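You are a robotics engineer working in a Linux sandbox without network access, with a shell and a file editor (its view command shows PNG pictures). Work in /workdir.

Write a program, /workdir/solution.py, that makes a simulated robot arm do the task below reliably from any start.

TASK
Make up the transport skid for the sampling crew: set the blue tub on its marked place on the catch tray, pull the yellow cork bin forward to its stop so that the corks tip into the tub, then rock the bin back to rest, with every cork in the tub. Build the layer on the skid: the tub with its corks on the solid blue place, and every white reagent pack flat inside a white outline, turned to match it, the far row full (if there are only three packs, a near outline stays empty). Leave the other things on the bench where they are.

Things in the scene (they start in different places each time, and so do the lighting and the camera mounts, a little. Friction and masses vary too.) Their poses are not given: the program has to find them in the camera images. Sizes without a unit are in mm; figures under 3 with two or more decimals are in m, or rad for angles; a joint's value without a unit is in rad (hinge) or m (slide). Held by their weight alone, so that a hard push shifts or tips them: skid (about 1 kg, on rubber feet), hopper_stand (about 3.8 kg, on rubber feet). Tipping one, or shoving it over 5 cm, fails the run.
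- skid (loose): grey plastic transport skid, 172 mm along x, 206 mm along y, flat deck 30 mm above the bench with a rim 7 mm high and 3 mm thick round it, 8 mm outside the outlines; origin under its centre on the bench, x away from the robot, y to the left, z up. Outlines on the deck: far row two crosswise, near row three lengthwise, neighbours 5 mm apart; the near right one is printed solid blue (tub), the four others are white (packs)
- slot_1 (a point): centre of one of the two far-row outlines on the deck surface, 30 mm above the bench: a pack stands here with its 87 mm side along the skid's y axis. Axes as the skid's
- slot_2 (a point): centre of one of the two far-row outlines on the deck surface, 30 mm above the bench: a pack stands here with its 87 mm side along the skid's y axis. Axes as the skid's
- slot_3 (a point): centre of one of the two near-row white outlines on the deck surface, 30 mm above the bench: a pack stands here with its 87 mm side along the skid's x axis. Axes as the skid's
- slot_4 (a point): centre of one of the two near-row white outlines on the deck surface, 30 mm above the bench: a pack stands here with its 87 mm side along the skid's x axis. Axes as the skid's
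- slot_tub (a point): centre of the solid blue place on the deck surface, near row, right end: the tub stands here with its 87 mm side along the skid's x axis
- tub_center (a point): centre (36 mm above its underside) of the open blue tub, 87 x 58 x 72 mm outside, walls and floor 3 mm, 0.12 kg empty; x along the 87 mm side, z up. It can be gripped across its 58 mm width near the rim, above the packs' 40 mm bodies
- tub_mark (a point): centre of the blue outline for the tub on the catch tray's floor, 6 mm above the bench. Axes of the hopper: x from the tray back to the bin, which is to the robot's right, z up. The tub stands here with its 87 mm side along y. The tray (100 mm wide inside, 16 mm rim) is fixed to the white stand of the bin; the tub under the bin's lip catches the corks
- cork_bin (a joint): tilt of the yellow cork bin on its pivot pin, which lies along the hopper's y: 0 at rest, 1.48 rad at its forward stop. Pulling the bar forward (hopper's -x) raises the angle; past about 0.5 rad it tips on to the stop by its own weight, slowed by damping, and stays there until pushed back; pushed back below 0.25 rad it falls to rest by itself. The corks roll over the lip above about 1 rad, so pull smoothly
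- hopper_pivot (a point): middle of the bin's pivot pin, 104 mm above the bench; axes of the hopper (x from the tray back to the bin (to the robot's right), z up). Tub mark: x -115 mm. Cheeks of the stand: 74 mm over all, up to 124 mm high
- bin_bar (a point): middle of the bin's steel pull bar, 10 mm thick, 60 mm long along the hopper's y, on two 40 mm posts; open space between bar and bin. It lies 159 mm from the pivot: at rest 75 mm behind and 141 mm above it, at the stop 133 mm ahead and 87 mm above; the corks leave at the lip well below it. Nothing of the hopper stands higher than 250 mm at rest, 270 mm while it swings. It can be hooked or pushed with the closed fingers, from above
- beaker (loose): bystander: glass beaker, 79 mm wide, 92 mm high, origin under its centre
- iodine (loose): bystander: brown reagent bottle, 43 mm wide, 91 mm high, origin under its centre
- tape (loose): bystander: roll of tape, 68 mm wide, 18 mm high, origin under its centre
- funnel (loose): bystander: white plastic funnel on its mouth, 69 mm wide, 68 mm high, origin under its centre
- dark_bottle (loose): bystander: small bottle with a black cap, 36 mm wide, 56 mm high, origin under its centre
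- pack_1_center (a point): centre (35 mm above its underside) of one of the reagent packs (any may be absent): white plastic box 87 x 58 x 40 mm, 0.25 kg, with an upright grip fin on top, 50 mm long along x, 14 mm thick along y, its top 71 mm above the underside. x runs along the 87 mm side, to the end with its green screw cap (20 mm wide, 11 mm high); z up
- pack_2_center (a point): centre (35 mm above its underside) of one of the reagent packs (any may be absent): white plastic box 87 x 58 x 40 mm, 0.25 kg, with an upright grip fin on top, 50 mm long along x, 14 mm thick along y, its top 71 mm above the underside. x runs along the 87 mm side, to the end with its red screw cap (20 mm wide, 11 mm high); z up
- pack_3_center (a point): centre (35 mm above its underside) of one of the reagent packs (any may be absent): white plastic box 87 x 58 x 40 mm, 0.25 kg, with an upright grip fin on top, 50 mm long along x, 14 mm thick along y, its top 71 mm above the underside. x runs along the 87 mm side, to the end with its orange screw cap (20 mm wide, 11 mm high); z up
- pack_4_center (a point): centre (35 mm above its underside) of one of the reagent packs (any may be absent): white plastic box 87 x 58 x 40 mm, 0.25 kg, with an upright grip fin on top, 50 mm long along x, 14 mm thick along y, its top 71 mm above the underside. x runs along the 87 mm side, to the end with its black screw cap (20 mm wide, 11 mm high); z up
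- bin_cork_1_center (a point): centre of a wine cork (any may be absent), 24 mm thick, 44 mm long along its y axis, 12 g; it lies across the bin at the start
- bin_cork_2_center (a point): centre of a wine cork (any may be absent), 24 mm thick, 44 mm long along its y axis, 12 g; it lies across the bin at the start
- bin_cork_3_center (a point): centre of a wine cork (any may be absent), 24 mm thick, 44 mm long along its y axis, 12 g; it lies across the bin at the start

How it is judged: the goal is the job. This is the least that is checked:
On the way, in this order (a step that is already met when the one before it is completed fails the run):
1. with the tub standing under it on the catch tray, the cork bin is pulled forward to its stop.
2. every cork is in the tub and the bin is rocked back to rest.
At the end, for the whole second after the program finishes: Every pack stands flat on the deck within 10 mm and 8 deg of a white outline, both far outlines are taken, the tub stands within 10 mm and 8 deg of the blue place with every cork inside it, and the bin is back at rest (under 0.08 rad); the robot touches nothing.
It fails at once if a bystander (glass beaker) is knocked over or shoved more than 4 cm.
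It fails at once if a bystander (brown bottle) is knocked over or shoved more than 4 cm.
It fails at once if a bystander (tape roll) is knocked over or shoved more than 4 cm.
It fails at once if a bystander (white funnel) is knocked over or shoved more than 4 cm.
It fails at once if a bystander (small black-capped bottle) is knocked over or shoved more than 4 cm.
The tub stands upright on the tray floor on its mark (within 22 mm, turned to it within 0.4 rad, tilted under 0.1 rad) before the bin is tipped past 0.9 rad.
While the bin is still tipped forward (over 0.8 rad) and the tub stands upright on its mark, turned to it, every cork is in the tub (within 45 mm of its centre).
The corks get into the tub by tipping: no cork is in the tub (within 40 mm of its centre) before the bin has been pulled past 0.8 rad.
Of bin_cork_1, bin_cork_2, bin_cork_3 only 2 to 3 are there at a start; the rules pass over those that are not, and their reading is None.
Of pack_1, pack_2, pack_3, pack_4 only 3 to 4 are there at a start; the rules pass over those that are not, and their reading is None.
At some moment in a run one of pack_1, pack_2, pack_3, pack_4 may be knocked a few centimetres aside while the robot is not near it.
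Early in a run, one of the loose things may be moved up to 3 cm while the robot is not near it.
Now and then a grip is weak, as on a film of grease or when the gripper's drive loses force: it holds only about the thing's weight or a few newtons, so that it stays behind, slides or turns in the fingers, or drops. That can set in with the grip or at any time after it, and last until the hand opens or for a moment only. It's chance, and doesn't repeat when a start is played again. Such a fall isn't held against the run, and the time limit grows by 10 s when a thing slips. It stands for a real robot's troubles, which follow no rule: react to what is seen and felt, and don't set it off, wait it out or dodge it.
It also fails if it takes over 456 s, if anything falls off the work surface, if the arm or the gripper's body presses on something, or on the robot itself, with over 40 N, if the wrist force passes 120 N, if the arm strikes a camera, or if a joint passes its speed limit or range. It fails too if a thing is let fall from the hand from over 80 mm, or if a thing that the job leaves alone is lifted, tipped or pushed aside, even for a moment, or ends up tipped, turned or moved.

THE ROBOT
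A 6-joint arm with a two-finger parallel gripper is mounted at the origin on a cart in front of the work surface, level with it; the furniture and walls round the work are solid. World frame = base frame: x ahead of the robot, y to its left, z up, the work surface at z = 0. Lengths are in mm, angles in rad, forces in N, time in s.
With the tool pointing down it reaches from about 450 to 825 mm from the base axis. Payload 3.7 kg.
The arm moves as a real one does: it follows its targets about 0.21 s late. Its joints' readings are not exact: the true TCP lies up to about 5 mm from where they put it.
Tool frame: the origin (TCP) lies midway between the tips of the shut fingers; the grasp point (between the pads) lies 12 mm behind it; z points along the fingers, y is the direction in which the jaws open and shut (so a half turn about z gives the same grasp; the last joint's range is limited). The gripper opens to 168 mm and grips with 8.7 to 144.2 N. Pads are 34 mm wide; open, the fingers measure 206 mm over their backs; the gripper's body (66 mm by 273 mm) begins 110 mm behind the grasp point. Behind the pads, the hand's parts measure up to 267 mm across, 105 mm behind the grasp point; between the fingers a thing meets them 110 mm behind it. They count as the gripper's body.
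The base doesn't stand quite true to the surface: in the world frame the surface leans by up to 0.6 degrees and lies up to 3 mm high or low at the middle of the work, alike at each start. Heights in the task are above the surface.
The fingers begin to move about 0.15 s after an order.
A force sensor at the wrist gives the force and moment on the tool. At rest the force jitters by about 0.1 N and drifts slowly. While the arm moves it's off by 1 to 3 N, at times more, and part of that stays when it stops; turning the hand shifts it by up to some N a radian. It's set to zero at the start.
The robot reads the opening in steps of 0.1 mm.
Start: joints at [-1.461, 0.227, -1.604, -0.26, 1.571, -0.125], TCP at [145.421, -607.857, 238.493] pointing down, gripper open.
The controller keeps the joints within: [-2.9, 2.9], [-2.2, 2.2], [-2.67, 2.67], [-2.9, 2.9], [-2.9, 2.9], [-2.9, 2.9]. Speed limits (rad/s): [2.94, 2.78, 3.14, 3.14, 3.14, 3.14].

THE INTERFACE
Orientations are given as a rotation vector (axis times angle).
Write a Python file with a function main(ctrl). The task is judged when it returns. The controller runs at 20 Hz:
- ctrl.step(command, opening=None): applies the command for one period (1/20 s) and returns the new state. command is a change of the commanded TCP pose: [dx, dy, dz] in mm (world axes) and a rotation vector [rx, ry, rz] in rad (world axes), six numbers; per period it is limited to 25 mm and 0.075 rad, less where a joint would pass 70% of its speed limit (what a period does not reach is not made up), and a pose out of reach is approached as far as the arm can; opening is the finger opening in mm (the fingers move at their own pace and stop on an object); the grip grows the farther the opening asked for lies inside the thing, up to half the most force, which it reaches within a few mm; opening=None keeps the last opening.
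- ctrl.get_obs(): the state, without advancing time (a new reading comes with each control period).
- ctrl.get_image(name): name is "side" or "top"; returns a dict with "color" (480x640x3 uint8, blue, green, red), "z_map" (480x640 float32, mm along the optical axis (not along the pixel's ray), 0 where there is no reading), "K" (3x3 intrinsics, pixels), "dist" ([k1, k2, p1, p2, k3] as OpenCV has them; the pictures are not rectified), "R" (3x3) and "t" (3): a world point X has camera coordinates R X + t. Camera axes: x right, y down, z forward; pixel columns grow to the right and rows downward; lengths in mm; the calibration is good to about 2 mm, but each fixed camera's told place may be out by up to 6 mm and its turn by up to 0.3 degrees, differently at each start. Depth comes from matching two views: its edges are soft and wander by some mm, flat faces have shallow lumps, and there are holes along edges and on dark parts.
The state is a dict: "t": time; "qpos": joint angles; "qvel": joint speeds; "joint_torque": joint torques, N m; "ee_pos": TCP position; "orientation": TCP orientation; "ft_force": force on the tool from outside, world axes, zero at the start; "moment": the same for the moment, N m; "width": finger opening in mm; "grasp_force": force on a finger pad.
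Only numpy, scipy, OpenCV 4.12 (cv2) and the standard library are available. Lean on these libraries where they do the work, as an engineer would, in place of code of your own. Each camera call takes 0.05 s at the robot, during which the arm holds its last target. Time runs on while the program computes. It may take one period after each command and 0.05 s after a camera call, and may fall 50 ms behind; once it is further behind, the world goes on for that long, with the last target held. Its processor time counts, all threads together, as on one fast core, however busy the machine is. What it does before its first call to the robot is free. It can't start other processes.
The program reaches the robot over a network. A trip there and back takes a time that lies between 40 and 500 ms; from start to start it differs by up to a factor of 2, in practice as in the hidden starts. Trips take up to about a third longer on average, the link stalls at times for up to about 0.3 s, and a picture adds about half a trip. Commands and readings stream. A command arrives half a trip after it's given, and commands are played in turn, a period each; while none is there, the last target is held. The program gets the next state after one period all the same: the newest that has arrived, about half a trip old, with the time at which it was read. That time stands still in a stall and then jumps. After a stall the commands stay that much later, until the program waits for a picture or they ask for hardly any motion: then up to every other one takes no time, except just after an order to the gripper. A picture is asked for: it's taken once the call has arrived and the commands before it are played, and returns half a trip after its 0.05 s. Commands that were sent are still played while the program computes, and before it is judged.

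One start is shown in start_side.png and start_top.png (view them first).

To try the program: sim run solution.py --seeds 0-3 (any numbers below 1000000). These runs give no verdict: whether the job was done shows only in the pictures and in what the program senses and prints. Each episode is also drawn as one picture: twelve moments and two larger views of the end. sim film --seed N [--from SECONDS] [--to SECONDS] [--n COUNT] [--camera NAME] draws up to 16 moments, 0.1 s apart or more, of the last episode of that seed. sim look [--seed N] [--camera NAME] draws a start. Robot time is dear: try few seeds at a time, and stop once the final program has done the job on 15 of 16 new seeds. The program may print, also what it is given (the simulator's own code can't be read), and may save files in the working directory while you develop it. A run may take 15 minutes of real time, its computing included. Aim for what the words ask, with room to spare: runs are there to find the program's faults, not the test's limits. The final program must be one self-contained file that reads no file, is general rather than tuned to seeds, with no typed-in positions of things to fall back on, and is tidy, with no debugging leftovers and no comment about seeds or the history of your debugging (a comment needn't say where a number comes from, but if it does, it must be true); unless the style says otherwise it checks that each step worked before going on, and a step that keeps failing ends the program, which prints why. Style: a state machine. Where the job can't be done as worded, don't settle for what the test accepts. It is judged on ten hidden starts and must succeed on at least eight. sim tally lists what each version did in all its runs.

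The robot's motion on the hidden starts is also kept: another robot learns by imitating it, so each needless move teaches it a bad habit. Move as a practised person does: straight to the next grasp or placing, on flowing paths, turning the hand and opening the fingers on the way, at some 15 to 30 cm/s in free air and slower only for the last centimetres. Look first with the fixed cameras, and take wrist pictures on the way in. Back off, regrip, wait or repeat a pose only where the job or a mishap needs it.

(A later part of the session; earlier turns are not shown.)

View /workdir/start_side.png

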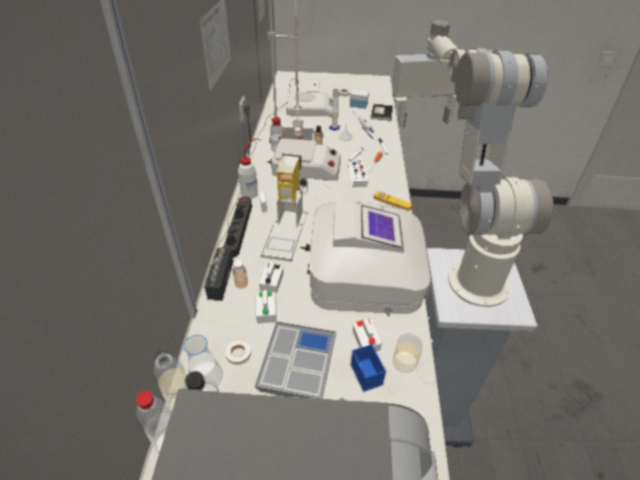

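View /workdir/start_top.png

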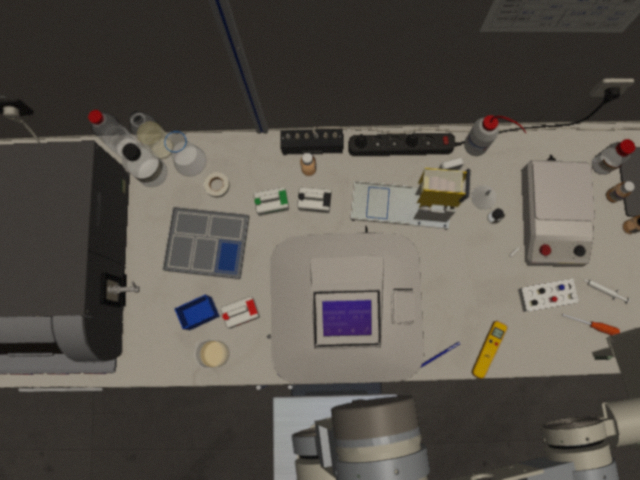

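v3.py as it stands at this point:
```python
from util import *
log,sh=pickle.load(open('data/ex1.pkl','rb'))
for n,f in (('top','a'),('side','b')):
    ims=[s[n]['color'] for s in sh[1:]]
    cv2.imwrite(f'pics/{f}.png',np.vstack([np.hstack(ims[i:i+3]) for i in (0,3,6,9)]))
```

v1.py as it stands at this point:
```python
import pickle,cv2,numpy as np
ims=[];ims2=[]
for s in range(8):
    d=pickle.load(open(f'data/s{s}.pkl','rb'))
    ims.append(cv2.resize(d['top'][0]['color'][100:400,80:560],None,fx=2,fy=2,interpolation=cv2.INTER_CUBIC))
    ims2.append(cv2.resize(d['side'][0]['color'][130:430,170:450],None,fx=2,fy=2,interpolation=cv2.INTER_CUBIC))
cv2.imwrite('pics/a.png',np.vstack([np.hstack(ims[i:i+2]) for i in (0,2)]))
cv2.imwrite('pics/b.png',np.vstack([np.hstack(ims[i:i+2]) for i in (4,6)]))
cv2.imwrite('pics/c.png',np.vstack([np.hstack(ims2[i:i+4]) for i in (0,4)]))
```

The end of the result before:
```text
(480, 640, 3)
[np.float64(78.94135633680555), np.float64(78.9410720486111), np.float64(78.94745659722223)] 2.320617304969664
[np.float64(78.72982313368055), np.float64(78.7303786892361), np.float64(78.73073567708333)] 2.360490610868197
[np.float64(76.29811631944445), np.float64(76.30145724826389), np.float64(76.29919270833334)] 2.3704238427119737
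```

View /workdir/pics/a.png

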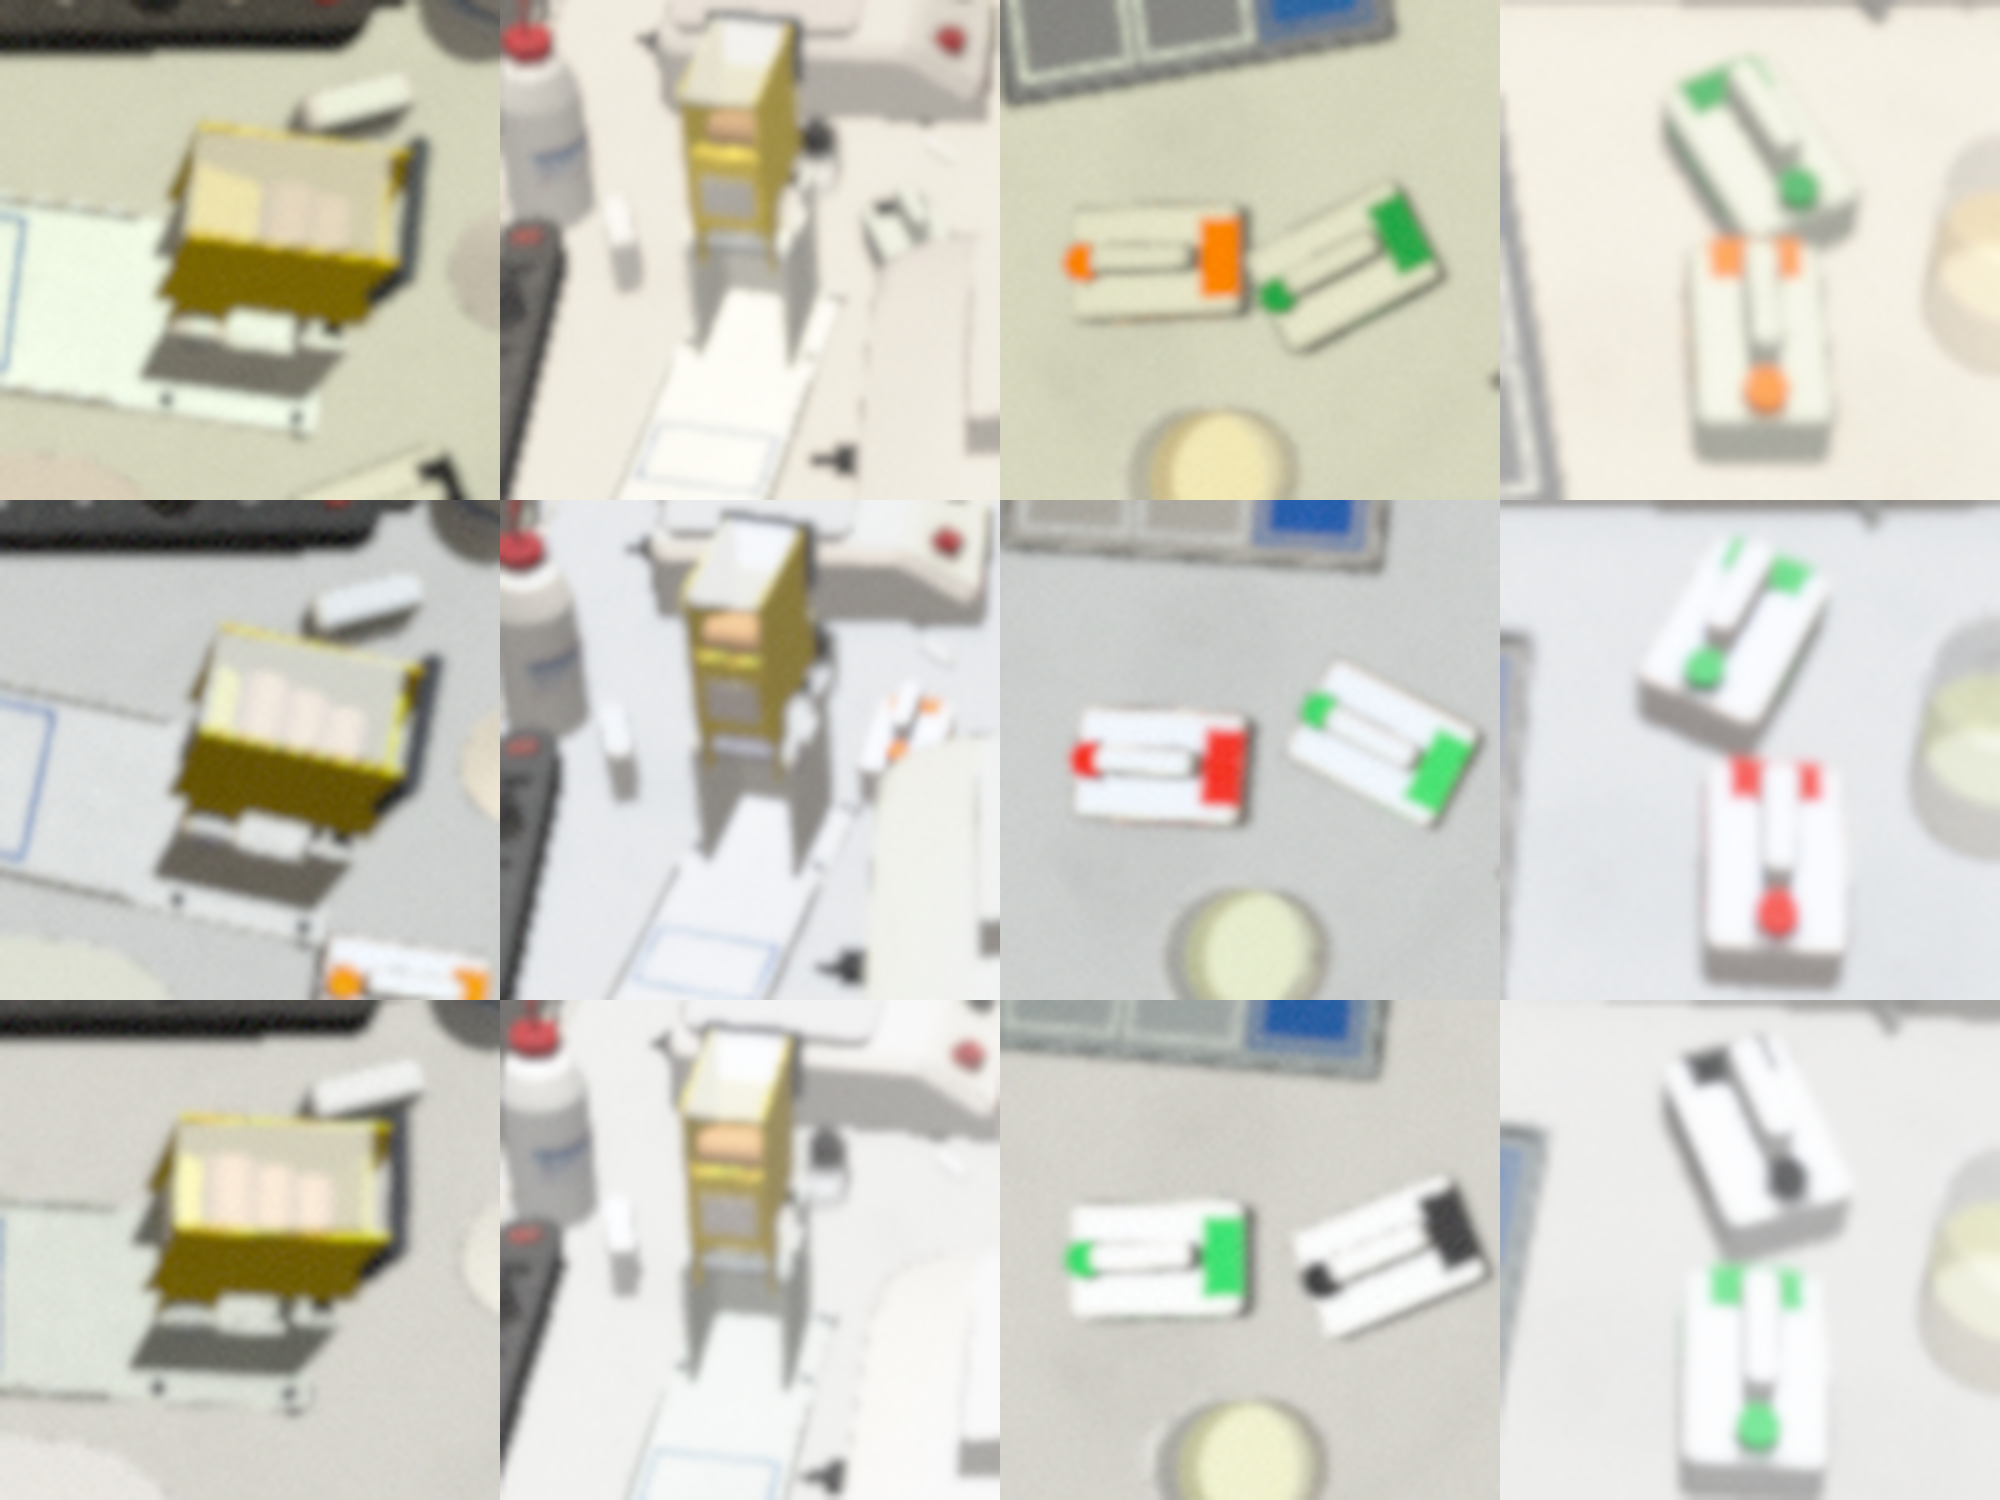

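```bash
cd /workdir; mkdir -p src; cat > src/a_geom.py <<'E'
import cv2
import numpy as np
from scipy import ndimage
from scipy.spatial.transform import Rotation

cv2.setNumThreads(1)

# --------------------------------------------------------------------------------------
# Poses (4 x 4 matrices, mm) and the arm's kinematics
# --------------------------------------------------------------------------------------

SHOULDER_HEIGHT, UPPER_ARM, FOREARM = 309.58, 334.60, 325.74
WRIST_LINK, WRIST_OFFSET, TOOL_LENGTH = 230.16, 78.0, 313.39
JOINT_RANGE = np.array([2.9, 2.2, 2.67, 2.9, 2.9, 2.9])


def pose(position=(0, 0, 0), rotvec=(0, 0, 0)):
    """One pose, or a stack of them, from positions and rotation vectors."""
    position, rotvec = np.broadcast_arrays(np.asarray(position, float), np.asarray(rotvec, float))
    result = np.zeros(position.shape[:-1] + (4, 4))
    result[..., :3, :3] = Rotation.from_rotvec(rotvec.copy()).as_matrix()
    result[..., :3, 3] = position
    result[..., 3, 3] = 1
    return result


def level_pose(x, y, z, yaw):
    return pose((x, y, z), (0, 0, yaw))


def yaw_of(frame):
    return np.arctan2(frame[..., 1, 0], frame[..., 0, 0])


def tilt_of(frame):
    return np.arccos(np.clip(frame[2, 2], -1, 1))


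def wrap(angle, period=2 * np.pi):
    return (angle + period / 2) % period - period / 2


def apply(frame, points):
    return np.asarray(points, float) @ np.swapaxes(frame[..., :3, :3], -1, -2) + frame[..., None, :3, 3]


def nudge(frame, twist):
    """Shift a pose and turn it about its own origin, both in outer axes."""
    result = pose(frame[:3, 3] + twist[:3], twist[3:])
    result[:3, :3] = result[:3, :3] @ frame[:3, :3]
    return result


def twist_between(start, end):
    turn = Rotation.from_matrix(end[..., :3, :3] @ np.swapaxes(start[..., :3, :3], -1, -2))
    return np.concatenate([end[..., :3, 3] - start[..., :3, 3], turn.as_rotvec()], axis=-1)


def arm_chain(q):
    """Shoulder, elbow, fourth joint (on the forearm and on the wrist link) and wrist centre."""
    pitch = np.cumsum(q[..., 1:4] * (1, -1, 1), axis=-1)
    reach = np.cumsum(np.sin(pitch) * (UPPER_ARM, FOREARM, WRIST_LINK), axis=-1)
    rise = np.cumsum(np.cos(pitch) * (UPPER_ARM, FOREARM, WRIST_LINK), axis=-1)
    used = np.array([0, 1, 1, 1, 1])
    reach, rise = reach[..., [0, 0, 1, 1, 2]] * used, rise[..., [0, 0, 1, 1, 2]] * used
    plan = (reach + 1j * WRIST_OFFSET * np.array([0, 0, 0, 1, 1])) * np.exp(1j * q[..., :1])
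    return np.stack([plan.real, plan.imag, SHOULDER_HEIGHT + rise], axis=-1)


def forward_kinematics(q):
    angles = np.stack([q[..., 0], q[..., 1] - q[..., 2] + q[..., 3], q[..., 4] - np.pi / 2], axis=-1)
    turn = (Rotation.from_euler("ZYZ", angles) * Rotation.from_euler("y", np.pi / 2)
            * Rotation.from_rotvec((q[..., 5:] + np.pi) * (0, 0, 1)))
    return pose(arm_chain(q)[..., -1, :] + turn.apply((0, 0, TOOL_LENGTH)), turn.as_rotvec())


def inverse_kinematics(tool):
    """Elbow-up joint angles for one tool pose or a stack; NaN where out of reach."""
    wrist = tool[..., :3, 3] - TOOL_LENGTH * tool[..., :3, 2]
    with np.errstate(invalid="ignore"):
        radius = np.sqrt(wrist[..., 0] ** 2 + wrist[..., 1] ** 2 - WRIST_OFFSET ** 2)
        base = np.arctan2(wrist[..., 1], wrist[..., 0]) - np.arctan2(WRIST_OFFSET, np.nan_to_num(radius))
        turn = (Rotation.from_rotvec(base[..., None] * (0, 0, -1))
                * Rotation.from_matrix(tool[..., :3, :3]) * Rotation.from_euler("y", -np.pi / 2))
        pitch, swing, roll = np.moveaxis(turn.as_euler("YZX"), -1, 0)
        pitch = wrap(pitch - np.pi / 2) + np.pi / 2
        reach = radius - WRIST_LINK * np.sin(pitch)
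        rise = wrist[..., 2] - SHOULDER_HEIGHT - WRIST_LINK * np.cos(pitch)
        bend = np.arccos((reach ** 2 + rise ** 2 - UPPER_ARM ** 2 - FOREARM ** 2) / (2 * UPPER_ARM * FOREARM))
    shoulder = np.arctan2(reach, rise) - np.arctan2(FOREARM * np.sin(bend), UPPER_ARM + FOREARM * np.cos(bend))
    return np.stack([base, shoulder, -bend, pitch - shoulder - bend, swing + np.pi / 2, wrap(roll - np.pi)], axis=-1)


E
cat > src/b_shapes.py <<'E'
# --------------------------------------------------------------------------------------
# Shapes, as flat faces that can be drawn into a picture
# --------------------------------------------------------------------------------------

LENGTH, WIDTH = 87.0, 58.0          # footprint of a pack and of the tub
PACK_BODY, PACK_TOP, FIN_LENGTH, FIN_THICKNESS = 40.0, 71.0, 50.0, 14.0
TUB_HEIGHT = 72.0
DECK_HEIGHT, TRAY_FLOOR = 30.0, 6.0
FAR_SLOTS = [level_pose(46, y, DECK_HEIGHT, np.pi / 2) for y in (46, -46)]
NEAR_SLOTS = [level_pose(-31.5, y, DECK_HEIGHT, 0) for y in (63, 0)]
PACK_SLOTS = FAR_SLOTS + NEAR_SLOTS
TUB_SLOT = level_pose(-31.5, -63, DECK_HEIGHT, 0)

HAND_SIZE, HAND_FRONT, HAND_BACK = (66.0, 273.0), -122.0, -255.0    # the gripper's body, tool frame
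PAD_WIDTH, FINGER_THICKNESS = 34.0, 19.0


def rectangle(size_x, size_y, x=0.0, y=0.0):
    return np.array([(1, 1), (-1, 1), (-1, -1), (1, -1)]) * (size_x / 2, size_y / 2) + (x, y)


def circle(diameter, x=0.0):
    angle = np.arange(8) * np.pi / 4
    return np.c_[np.cos(angle), np.sin(angle)] * diameter * 0.52 + (x, 0)


def sheet(outline, z, paint):
    """A level face; it looks up if the outline runs anticlockwise."""
    return [(np.c_[outline, np.full(len(outline), z)], paint)]


def walls(outline, low, high, paint):
    """Upright faces round an outline, shaded by the quarter they look to."""
    count = len(outline)
    return [(np.array([(*a, low), (*b, low), (*b, high), (*a, high)]), f"{paint} {4 * i // count}")
            for i, (a, b) in enumerate(zip(outline, np.roll(outline, -1, axis=0)))]


def prism(outline, low, high, paint):
    return sheet(outline[::-1], low, paint + " under") + walls(outline, low, high, paint) + sheet(outline, high, paint)


class Shape:
    """Convex faces in drawing order. Faces of one paint share a colour, read from the picture."""

    def __init__(self, faces):
        names = list(dict.fromkeys(paint for _, paint in faces))
        self.paint_names = names
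        self.paints = np.array([names.index(paint) for _, paint in faces])
        self.vertices = np.vstack([corners for corners, _ in faces])
        self.starts = np.cumsum([0] + [len(corners) for corners, _ in faces])
        normals = np.array([np.cross(c[1] - c[0], c[2] - c[1]) for c, _ in faces])
        self.normals = normals / np.linalg.norm(normals, axis=1, keepdims=True)


def skid_faces(outer=0, inner=-6, blue=0, fy=46):
    faces = prism(rectangle(172, 206), 6, DECK_HEIGHT, "deck")
    for slot in PACK_SLOTS:
        size = np.abs(slot[:2, :2]) @ (LENGTH, WIDTH)
        c = slot[:2, 3] * (1, fy / 46 if slot[0, 3] > 0 else 1)
        faces += sheet(rectangle(*(size + outer), *c), DECK_HEIGHT, "line")
        faces += sheet(rectangle(*(size + inner), *c), DECK_HEIGHT, "deck")
    faces += sheet(rectangle(LENGTH + blue, WIDTH + blue, *TUB_SLOT[:2, 3]), DECK_HEIGHT, "blue")
    return (faces + walls(rectangle(166, 200)[::-1], DECK_HEIGHT, DECK_HEIGHT + 7, "rim")
            + walls(rectangle(172, 206), DECK_HEIGHT, DECK_HEIGHT + 7, "deck"))


def pack_faces(lx=-32, ll=20, lw=40, cx=33):
    return (prism(rectangle(LENGTH, WIDTH), 0, PACK_BODY, "body")
             + sheet(rectangle(ll, lw, x=lx), PACK_BODY, "label")
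             + prism(circle(20, x=cx), PACK_BODY, PACK_BODY + 11, "cap")
             + prism(rectangle(FIN_LENGTH, FIN_THICKNESS), PACK_BODY, PACK_TOP, "fin"))
def mark_faces(a=60,b=89):
    return sheet(rectangle(a+3, b+3), TRAY_FLOOR, "line") + sheet(rectangle(a-3, b-3), TRAY_FLOOR, "floor")
def hand_faces(a=66,b=273,front=-122,back=-255,ia=5,ib=7):
    return prism(rectangle(a,b), back, front, "body") + sheet(rectangle(a-ia, b-ib)[::-1], back, "plate")
SKID = Shape(skid_faces())
PACK = Shape(pack_faces())
TUB = Shape(sheet(rectangle(LENGTH, WIDTH), 3, "floor")
            + walls(rectangle(LENGTH - 2, WIDTH - 2)[::-1], 3, TUB_HEIGHT, "inside")
            + walls(rectangle(LENGTH, WIDTH), 0, TUB_HEIGHT, "outside")
            + sheet(rectangle(LENGTH, WIDTH)[::-1], 0, "under"))
MARK = Shape(mark_faces())
HAND = Shape(hand_faces())


E
cat > src/c_vision.py <<'E'
# --------------------------------------------------------------------------------------
# Calibration. Things are placed in the bench frame: the world frame, set true to the surface
# --------------------------------------------------------------------------------------

class Calibration:
    """Kalman filter on the small errors of the camera mounts, the joint zeros and the bench plane."""

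    CAMERA = {"top": slice(0, 6), "side": slice(6, 12)}
    JOINTS, BENCH = slice(12, 18), slice(18, 21)
    SPREAD = np.array(2 * ([3.0] * 3 + [0.003] * 3) + [0.003] * 6 + [2.0, 0.007, 0.007])

    def __init__(self):
        self.errors = np.zeros(len(self.SPREAD))
        self.covariance = np.diag(self.SPREAD ** 2)

    def bench_from_world(self, errors):
        bench = errors[..., self.BENCH]
        return pose(bench[..., :1] * (0, 0, 1), bench[..., [1, 2, 0]] * (1, 1, 0))

    def camera(self, view, errors=None):
        errors = self.errors if errors is None else errors
        mount = errors[..., self.CAMERA[view.name]]
        return self.bench_from_world(errors) @ view.told @ pose(mount[..., :3], mount[..., 3:])

    def tool(self, q, errors=None):
        errors = self.errors if errors is None else errors
        return self.bench_from_world(errors) @ forward_kinematics(q + errors[..., self.JOINTS])

    def joints(self, tool):
        """The joint readings at which the tool truly has the given pose."""
        in_world = np.linalg.inv(self.bench_from_world(self.errors)) @ tool
        return inverse_kinematics(in_world) - self.errors[self.JOINTS]

    def linearise(self, function):
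        steps = self.SPREAD * 0.01
        values = function(self.errors + np.vstack([np.zeros_like(steps), np.diag(steps)]))
        return values[0], (values[1:] - values[0]).T / steps

    def update(self, mismatch, noise):
        """Take in a measurement: mismatch(errors) should be zero, to within the noise covariance."""
        value, slope = self.linearise(mismatch)
        weight = np.linalg.inv(slope @ self.covariance @ slope.T + noise)
        if value @ weight @ value > 40:
            return
        gain = self.covariance @ slope.T @ weight
        self.errors = self.errors - gain @ value
        self.covariance = self.covariance - gain @ slope @ self.covariance

    def see_bench(self, view):
        points = view.cloud(step=4).reshape(-1, 3)
        points = points[in_work_area(points)]
        terms = np.c_[points[:, :2], np.ones(len(points))]
        plane = np.zeros(3)
        for band in (20, 12, 8, 6, 6):
            near = np.abs(points[:, 2] - terms @ plane) < band
            plane = np.linalg.lstsq(terms[near], points[near, 2], rcond=None)[0]
        spots = rectangle(*(2 * points[near, :2].std(axis=0)), *points[near, :2].mean(axis=0))
        seen = apply(np.linalg.inv(view.camera), np.c_[spots, spots @ plane[:2] + plane[2]])
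        self.update(lambda errors: apply(self.camera(view, errors), seen)[..., 2], np.eye(4))

    def see_hand(self, view):
        found = fit(HAND, self.tool(view.q), [view], slack=(6, 6, 6, 0.01, 0.01, 0.01))
        if found.visible < 0.3:
            return
        seen = np.linalg.inv(view.camera) @ found.pose
        self.update(lambda errors: twist_between(self.tool(view.q, errors), self.camera(view, errors) @ seen),
                    found.covariance + np.diag([0.6] * 3 + [0.004] * 3) ** 2)

    def see_twice(self, shape, guess, views):
        """Both cameras must put a thing in the same place."""
        fits = [fit(shape, guess, [view]) for view in views]
        if min(found.visible for found in fits) < 0.6:
            return
        height = np.median(shape.vertices[:, 2])
        seen = [apply(np.linalg.inv(view.camera) @ found.pose, [(0, 0, height)]) for view, found in zip(views, fits)]

        def mismatch(errors):
            spots = []
            for view, point in zip(views, seen):
                camera = self.camera(view, errors)
                ray = apply(camera, point)[:, 0] - camera[:, :3, 3]
                spots.append(camera[:, :2, 3] + ray[:, :2] * (height - camera[:, 2, 3:]) / ray[:, 2:])
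            return spots[0] - spots[1]

        self.update(mismatch, np.eye(2) * 0.7 ** 2)


# --------------------------------------------------------------------------------------
# Pictures, and fitting a shape to them
# --------------------------------------------------------------------------------------

AREA_LOW, AREA_HIGH = np.array([200.0, -560.0]), np.array([840.0, 560.0])    # within the arm's reach


def in_work_area(points):
    return np.all((points[..., :2] > AREA_LOW) & (points[..., :2] < AREA_HIGH), axis=-1)


class View:
    """One rectified picture, with the joint angles at which it was taken."""

    def __init__(self, name, image, q, calibration):
        self.name, self.q, self.calibration = name, q, calibration
        self.K = np.asarray(image["K"], float)
        self.size = image["z_map"].shape[::-1]
        maps = cv2.initUndistortRectifyMap(self.K, np.asarray(image["dist"]), None, self.K, self.size, cv2.CV_32FC1)
        self.colour = cv2.remap(image["color"], *maps, cv2.INTER_LINEAR)
        self.depth = cv2.remap(image["z_map"], *maps, cv2.INTER_NEAREST)
        self.depth[self.depth <= 0] = np.nan
        self.told = np.linalg.inv(pose(image["t"], Rotation.from_matrix(image["R"]).as_rotvec()))

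    @property
    def camera(self):
        return self.calibration.camera(self)

    def rays(self, columns, rows):
        x, y = np.meshgrid((columns - self.K[0, 2]) / self.K[0, 0], (rows - self.K[1, 2]) / self.K[1, 1])
        return np.dstack([x, y, np.ones_like(x)])

    def cloud(self, step=1):
        rays = self.rays(np.arange(0, self.size[0], step), np.arange(0, self.size[1], step))
        return apply(self.camera, rays * self.depth[::step, ::step, None])

    def project(self, points):
        local = apply(np.linalg.inv(self.camera), points)
        return (local @ self.K.T)[..., :2] / local[..., 2:], local[..., 2]

    def seen_beyond(self, points):
        """How far behind each point lies the surface that the camera saw; NaN where it saw none."""
        pixels, depth = self.project(points)
        return ndimage.map_coordinates(self.depth, pixels.T[::-1], order=0, cval=np.nan).T - depth


class Comparison:
    """A shape drawn at a pose and set against one view: normal equations for the pose, and scores."""

    FINE = 3                # sub-pixels per pixel
    LENS_BLUR = 1.0         # pixels
    DEPTH_NOISE = 4.0       # mm

    def __init__(self, shape, frame, view, blur):
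        self.matrix, self.vector = np.zeros((6, 6)), np.zeros(6)
        self.visible, self.solid, self.misfit, self.colours = 0.0, 0.0, np.inf, {}
        self.camera, self.focal = view.camera, view.K[0, 0]
        local = np.linalg.inv(self.camera) @ frame
        self.origin = local[:3, 3]
        vertices = apply(local, shape.vertices)
        pixels = (vertices @ view.K.T)[:, :2] / vertices[:, 2:]
        sigma = np.hypot(self.LENS_BLUR, blur)
        reach = int(round(2.2 * sigma))
        low = np.maximum(pixels.min(axis=0).astype(int) - reach - 4, 0)
        high = np.minimum(pixels.max(axis=0).astype(int) + reach + 6, view.size)
        if np.any(high - low < 10):
            return
        window = np.s_[low[1]:high[1], low[0]:high[0]]
        size = tuple(map(int, high - low))

        normals = shape.normals @ local[:3, :3].T
        offsets = np.sum(normals * vertices[shape.starts[:-1]], axis=1)
        facing = np.flatnonzero(offsets < 0)
        corners = np.rint(((pixels - low + 0.5) * self.FINE - 0.5) * 16).astype(np.int32)
        drawn = np.zeros((size[1] * self.FINE, size[0] * self.FINE), np.uint8)
        for face in facing:
            cv2.fillConvexPoly(drawn, corners[shape.starts[face]:shape.starts[face + 1]], int(face) + 1, shift=4)
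        faces = np.ascontiguousarray(drawn[self.FINE // 2::self.FINE, self.FINE // 2::self.FINE])
        inside = faces > 0
        disc = cv2.getStructuringElement(cv2.MORPH_ELLIPSE, (2 * reach + 1,) * 2)
        nearest = np.where(inside, faces, cv2.dilate(faces, disc)).astype(int) - 1

        rays = view.rays(np.arange(low[0], high[0]), np.arange(low[1], high[1]))
        slant = np.minimum(np.einsum("ijk,ijk->ij", rays, normals[nearest]), -1e-3)
        depth = np.clip(offsets[nearest] / slant, vertices[:, 2].min(), vertices[:, 2].max())
        front = cv2.erode(np.where(inside, depth, depth.max()).astype(np.float32), disc)
        hidden = cv2.dilate((view.depth[window] < np.where(nearest >= 0, front, depth.min()) - 25).astype(np.uint8),
                            disc) > 0
        used = (nearest >= 0) & ~hidden
        self.visible = np.sum(inside & ~hidden) / max(inside.sum(), 1)
        if np.sum(inside & ~hidden) < 30:
            return

        picture = view.colour[window].astype(np.float32)
        outside = (nearest < 0).astype(np.float32) * np.where(hidden, np.float32(1e-3), np.float32(1))
        backdrop = (cv2.GaussianBlur(picture * outside[..., None], (0, 0), reach)
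                    / (cv2.GaussianBlur(outside, (0, 0), reach)[..., None] + 1e-12))
        if blur:
            picture = cv2.GaussianBlur(picture, (0, 0), blur)
        paints = np.unique(shape.paints[facing])
        cover = []
        for paint in paints:
            table = np.zeros(256, np.uint8)
            table[1 + np.flatnonzero(shape.paints == paint)] = 255
            share = cv2.resize(cv2.LUT(drawn, table), size, interpolation=cv2.INTER_AREA)
            cover.append(cv2.GaussianBlur(share.astype(np.float32) / 255, (0, 0), sigma))
        colours = self.match_colours(picture, backdrop, np.dstack(cover), used, rays[used], depth[used], sigma)
        self.colours = {shape.paint_names[paint]: colour for paint, colour in zip(paints, colours)}

        gap = (view.depth[window] - depth) * slant
        flat = (inside & ~hidden & np.isfinite(gap) & (slant < -0.5)
                & (cv2.morphologyEx(np.where(inside, depth, 0).astype(np.float32), cv2.MORPH_GRADIENT,
                                    np.ones((5, 5), np.uint8)) < 20))
        if flat.any():
            self.match_depths(gap[flat], rays[flat] * depth[flat, None], normals[nearest[flat]])

    def match_colours(self, picture, backdrop, cover, used, rays, depth, sigma):
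        behind = backdrop * (1 - cover.sum(axis=2, keepdims=True))
        shares, wanted = cover[used], (picture - behind)[used]
        mean = picture[used].mean(axis=0)
        weight = np.ones(len(shares), np.float32)
        for _ in range(3):
            weighted = shares.T * weight
            colours = np.linalg.solve(weighted @ shares + 0.05 * np.eye(len(weighted)), weighted @ wanted + 0.05 * mean)
            colours = np.clip(colours, 0, 255).astype(np.float32)
            residual = wanted - shares @ colours
            square = np.einsum("ij,ij->i", residual, residual)
            scale = max(np.percentile(square, 80), 60.0)
            weight = 1 / (1 + square / (3 * scale))
        self.misfit = np.sqrt(square.mean() / picture[used].var(axis=0).sum())
        drawing = cover @ colours + behind
        slope_x = cv2.Sobel(drawing, cv2.CV_32F, 1, 0, ksize=1, scale=0.5)[used]
        slope_y = cv2.Sobel(drawing, cv2.CV_32F, 0, 1, ksize=1, scale=0.5)[used]
        push = np.stack([-slope_x, -slope_y, slope_x * rays[:, :1] + slope_y * rays[:, 1:2]], axis=-1)
        push *= (self.focal / depth)[:, None, None]
        edge = shares.max(axis=1) < 0.99
        self.add(np.repeat(rays[edge] * depth[edge, None], 3, axis=0), push[edge].reshape(-1, 3),
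                 residual[edge].ravel(), np.repeat(weight[edge] / (10 * scale * sigma ** 2), 3))
        return colours

    def match_depths(self, gap, points, normals):
        self.solid = np.mean(np.abs(gap) < 2.5 * self.DEPTH_NOISE)
        weight = 1 / (1 + (gap / (1.5 * self.DEPTH_NOISE)) ** 2)
        self.add(points, normals, gap, weight / (20 * self.DEPTH_NOISE ** 2))

    def add(self, points, directions, residual, weight):
        """Moving each point along its direction (camera axes) would take up its residual."""
        to_bench = self.camera[:3, :3].T
        rows = np.hstack([directions @ to_bench, np.cross(points - self.origin, directions) @ to_bench])
        self.matrix += (rows.T * weight) @ rows
        self.vector += (rows.T * weight) @ residual


class Fit:
    """A fitted pose, scored in the view that shows most of the shape."""

    def __init__(self, frame, comparisons):
        best = max(comparisons, key=lambda comparison: round(comparison.visible, 1))
        self.pose = frame
        self.visible, self.solid, self.misfit, self.colours = best.visible, best.solid, best.misfit, best.colours
        self.covariance = np.linalg.inv(sum(c.matrix for c in comparisons) + np.diag([1e-4] * 3 + [1.0] * 3))


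STANDING = (30, 30, 1e-3, 1e-6, 1e-6, 0.5)      # free to slide and to turn on its support
TUMBLED = (30, 30, 30, 0.5, 0.5, 0.5)


def fit(shape, frame, views, slack=STANDING, blurs=(2.0, 0.0), rounds=6):
    """Gauss-Newton from a guessed pose, first on blurred pictures and then on sharp ones."""
    guess, stiffness = frame, np.diag(1 / np.square(slack))
    radius = np.linalg.norm(shape.vertices, axis=1).max()
    for blur in blurs:
        for _ in range(rounds):
            comparisons = [Comparison(shape, frame, view, blur) for view in views]
            step = np.linalg.solve(sum(c.matrix for c in comparisons) + stiffness,
                                   sum(c.vector for c in comparisons) + stiffness @ twist_between(frame, guess))
            frame = nudge(frame, step)
            if np.linalg.norm(step[:3]) + 0.5 * radius * np.linalg.norm(step[3:]) < 0.25 + 0.5 * blur:
                break
    return Fit(frame, comparisons)


E
cat > t1.py <<'E'
import os;os.environ['OPENBLAS_NUM_THREADS']='1'
exec(''.join(open(f'src/{n}.py').read() for n in('a_geom','b_shapes','c_vision')))
import pickle,time
np.set_printoptions(precision=2,suppress=True,linewidth=170)
log,sh=pickle.load(open('data/ex1.pkl','rb'))
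Q=np.array([s['obs']['qpos'] for s in sh]);print(np.abs(inverse_kinematics(forward_kinematics(Q))-Q).max(),np.abs(inverse_kinematics(forward_kinematics(Q[0]))-Q[0]).max())
cal=Calibration()
V=[View(n,s[n],s['obs']['qpos'],cal) for s in sh for n in('top','side')]
for v in V[:2]: cal.see_bench(v)
sc=np.r_[1,1,1,1e3,1e3,1e3]
C=pose((0,0,-200))
for v in V:
    t=time.process_time()
    f=fit(HAND,cal.tool(v.q),[v],slack=(6,6,6,.01,.01,.01));t=time.process_time()-t
    print(v.name,twist_between(cal.tool(v.q)@C,f.pose@C)*sc,np.sqrt(np.diag(f.covariance))*sc,'%.2f %.2f %.2f t=%.3f'%(f.visible,f.solid,f.misfit,t))
    cal.see_hand(v)
print(cal.errors/cal.SPREAD);print(np.sqrt(np.diag(cal.covariance))/cal.SPREAD)
for v in V:
    f=fit(HAND,cal.tool(v.q),[v],slack=(6,6,6,.01,.01,.01))
    print(v.name,twist_between(cal.tool(v.q)@C,f.pose@C)*sc)
E
python3 t1.py
```

```text
1.887379141862766e-15 8.326672684688674e-16
top [-2.4   4.82  5.59  0.03 -3.1   1.7 ] [ 1.59  4.62  3.17 22.3  11.76  6.24] 0.82 1.00 0.35 t=0.098
side [-1.56 -2.1  -2.18  6.62 16.87 -0.41] [0.85 1.41 0.53 6.59 4.16 8.3 ] 0.63 0.95 0.51 t=0.080
top [ 0.44  0.22 -2.16 -6.49 -0.26 11.52] [0.21 0.27 0.27 1.08 1.08 0.75] 0.60 0.97 0.24 t=0.227
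side [ 2.59  0.79  1.82 -9.1  16.12  9.13] [0.63 0.99 0.3  4.89 3.08 4.76] 0.90 0.98 0.55 t=0.092
top [-0.26  2.03 -0.19  3.56 -8.83  3.52] [0.23 0.47 0.25 2.05 0.96 0.88] 0.69 0.98 0.15 t=0.164
side [ 1.86 -0.03  0.12 -8.04  7.55 11.32] [0.59 1.03 0.74 4.42 2.94 1.53] 0.81 0.98 0.49 t=0.085
top [-2.26  0.09  0.52 11.94 -6.54  3.64] [0.27 0.36 0.33 1.82 1.14 0.86] 0.70 0.97 0.13 t=0.119
side [ 0.77 -1.54  0.48 -8.25 -1.67 -0.97] [0.45 1.33 0.8  5.38 2.2  2.27] 0.75 0.95 0.47 t=0.093
top [-1.3   0.   -0.52 17.46 -0.04 -1.33] [1.21 0.34 0.77 1.86 5.43 1.54] 0.26 0.92 0.17 t=0.104
side [ -1.07   0.92   1.85 -23.05  10.16   6.59] [0.47 0.58 0.26 2.58 2.24 2.75] 0.91 0.99 0.43 t=0.152
top [-0.99 -0.38 -0.15 13.52  8.78  2.2 ] [0.7  0.33 0.48 1.31 3.3  1.75] 0.46 0.96 0.19 t=0.103
side [  0.62  -1.73   1.33 -38.57  17.3   -2.13] [0.45 0.3  0.26 1.28 2.31 1.96] 0.93 0.98 0.37 t=0.172
top [-0.61 -1.21  0.15  4.83 -3.92  1.12] [0.32 0.35 0.31 1.56 1.33 0.78] 0.69 0.97 0.15 t=0.129
side [ -0.1    0.68   1.63 -12.22   1.7    2.93] [0.4  0.84 0.55 3.21 2.13 1.76] 0.71 0.95 0.47 t=0.096
top [-0.87 -0.78 -1.09  7.15  4.72  0.4 ] [0.59 0.41 0.49 1.54 2.66 1.76] 0.47 0.96 0.18 t=0.100
side [ -0.03  -1.66   1.28 -35.53  16.43  -2.41] [0.41 0.32 0.26 1.34 1.94 1.78] 0.94 0.98 0.35 t=0.184
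top [-0.31 -0.92  0.38  2.51  9.11 -4.15] [0.85 0.35 0.43 1.49 3.76 1.95] 0.52 0.95 0.13 t=0.107
side [  0.21  -1.8    1.17 -36.56  17.48  -5.24] [0.43 0.29 0.25 1.27 2.2  1.92] 0.95 0.97 0.36 t=0.178
top [-0.69 -0.21  0.28 10.91 12.53  1.72] [1.09 0.28 0.54 1.27 4.6  1.67] 0.46 0.96 0.16 t=0.084
side [ -0.94  -1.07   0.16 -23.75   1.02   7.82] [0.41 0.57 0.25 2.5  1.89 2.05] 0.95 0.98 0.41 t=0.167
top [  0.39  -2.83  -1.62 -17.41  -1.75  -3.81] [0.32 0.34 0.36 1.57 1.73 1.05] 0.65 0.96 0.28 t=0.142
side [ 0.33 -0.59 -1.39 -6.03  1.36 -4.26] [0.34 0.65 0.42 3.7  2.07 2.43] 1.00 0.99 0.65 t=0.152
top [ 0.33  2.39 -0.81  4.11 10.84 -0.8 ] [0.89 0.74 0.57 4.23 4.72 2.94] 0.62 0.97 0.44 t=0.212
side [  0.63   1.49  -0.17 -26.38  10.41   5.82] [0.48 0.24 0.24 0.82 1.68 1.73] 0.80 0.98 0.21 t=0.151
top [  1.79  -2.16  -0.88  -2.9   -8.2  -10.6 ] [0.37 0.23 0.32 1.22 1.31 1.03] 0.70 0.97 0.16 t=0.186
side [ 0.25 -0.3  -0.74 -4.92 13.09 -5.72] [0.35 0.54 0.34 2.05 1.68 0.93] 0.95 0.98 0.31 t=0.112
[ 0.76 -0.12 -1.09  1.51  1.55  0.78  0.23 -0.45 -1.22 -0.22 -1.05  0.85  0.62  0.36  1.4  -2.19 -0.73 -2.02  0.76 -0.32  0.83]
[0.32 0.46 0.26 0.4  0.24 0.53 0.56 0.35 0.28 0.26 0.45 0.51 0.52 0.46 0.53 0.6  0.36 0.39 0.52 0.17 0.27]
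top [-0.73  1.78  3.78  0.82 -2.24 -1.7 ]
side [ 1.27  0.85 -0.89  7.2  12.92 -3.85]
top [-0.24 -0.6  -0.2  -4.08  1.21  1.41]
side [ 2.23  1.6   1.39 -8.69 17.23  6.87]
top [ 0.43 -0.22  0.17  0.1  -5.08 -0.32]
side [ 1.3   1.06  0.69 -8.08  8.55 11.19]
top [-0.16 -1.46  0.48  6.78 -5.98  2.24]
side [ 0.38 -0.32  1.04 -9.93 -2.06  0.81]
top [-0.28 -0.65 -0.06 13.64 -0.53 -1.16]
side [ -0.87   1.3    2.51 -24.36   9.83   6.97]
top [ 0.36 -1.05  0.02  9.4   7.09  2.36]
side [  0.79  -1.05   1.86 -39.13  15.97  -1.23]
top [-0.09 -1.37  0.47  3.57 -5.33  1.84]
side [  0.06   1.29   2.08 -11.95  -0.06   4.  ]
top [-0.35 -0.98 -0.68  6.2   2.14  0.79]
side [ -0.08  -1.19   1.98 -35.35  15.03  -0.94]
top [-0.15 -1.18  0.47  1.89  7.95 -3.06]
side [  0.17  -1.52   1.71 -36.35  16.5   -4.5 ]
top [-0.63 -0.64  0.38 10.54 12.07  2.51]
side [ -0.93  -0.83   0.49 -22.7    0.56   8.81]
top [  0.36  -3.21  -1.5  -16.62  -2.53  -3.37]
side [ 0.21 -0.36 -0.93 -5.44 -0.06 -3.36]
top [ 0.44  1.99 -0.6   4.97 11.26 -0.37]
side [  0.83   1.64  -0.06 -25.61  10.13   6.27]
top [  1.82  -2.25  -0.9   -2.87  -8.9  -10.27]
side [ 0.39 -0.2  -0.57 -4.37 11.82 -5.26]
```

```bash
cd /workdir; cat > dev.py <<'E'
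import os;os.environ['OPENBLAS_NUM_THREADS']='1'
import glob
exec(compile(''.join(open(f).read() for f in sorted(glob.glob('src/*.py'))),'solution.py','exec'))
import pickle,time,sys
np.set_printoptions(precision=2,suppress=True,linewidth=170)
def overlay(shape,frame,v,size=500,w=None):
    px,_=v.project(apply(frame,shape.vertices));c=((px.min(0)+px.max(0))/2).round()
    w=w or int((px.max(0)-px.min(0)).max()/2+8)*2+1
    p=cv2.getRectSubPix(v.colour,(w,w),tuple(c)).astype(np.float32);p=(p/p.max())**.8*255
    o=cv2.resize(p.astype(np.uint8),(size,size),interpolation=cv2.INTER_CUBIC)
    q=((px-c+w//2+.5)*size/w-.5)
    L=np.linalg.inv(v.camera)@frame
    for i,n in enumerate(shape.normals):
        if (L[:3,:3]@n)@apply(L,shape.vertices[shape.starts[i]][None])[0]<0:
            cv2.polylines(o,[np.rint(q[shape.starts[i]:shape.starts[i+1]]).astype(np.int32)],True,(255,0,255),1)
    return o
def sheetof(ims,n,f='pics/a.png'):
    ims=list(ims)
    while len(ims)%n: ims.append(ims[0]*0)
    cv2.imwrite(f,np.vstack([np.hstack(ims[i:i+n]) for i in range(0,len(ims),n)]))
E
cat > t2.py <<'E'
from dev import *
log,sh=pickle.load(open('data/ex1.pkl','rb'))
cal=Calibration()
V=[View(n,s[n],s['obs']['qpos'],cal) for s in sh for n in('top','side')]
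for v in V[:2]: cal.see_bench(v)
for v in V: cal.see_hand(v)
sheetof([overlay(HAND,cal.tool(V[i].q),V[i],640) for i in (11,15,21,4,20,25)],3)
E
python3 t2.py
```

View /workdir/pics/a.png

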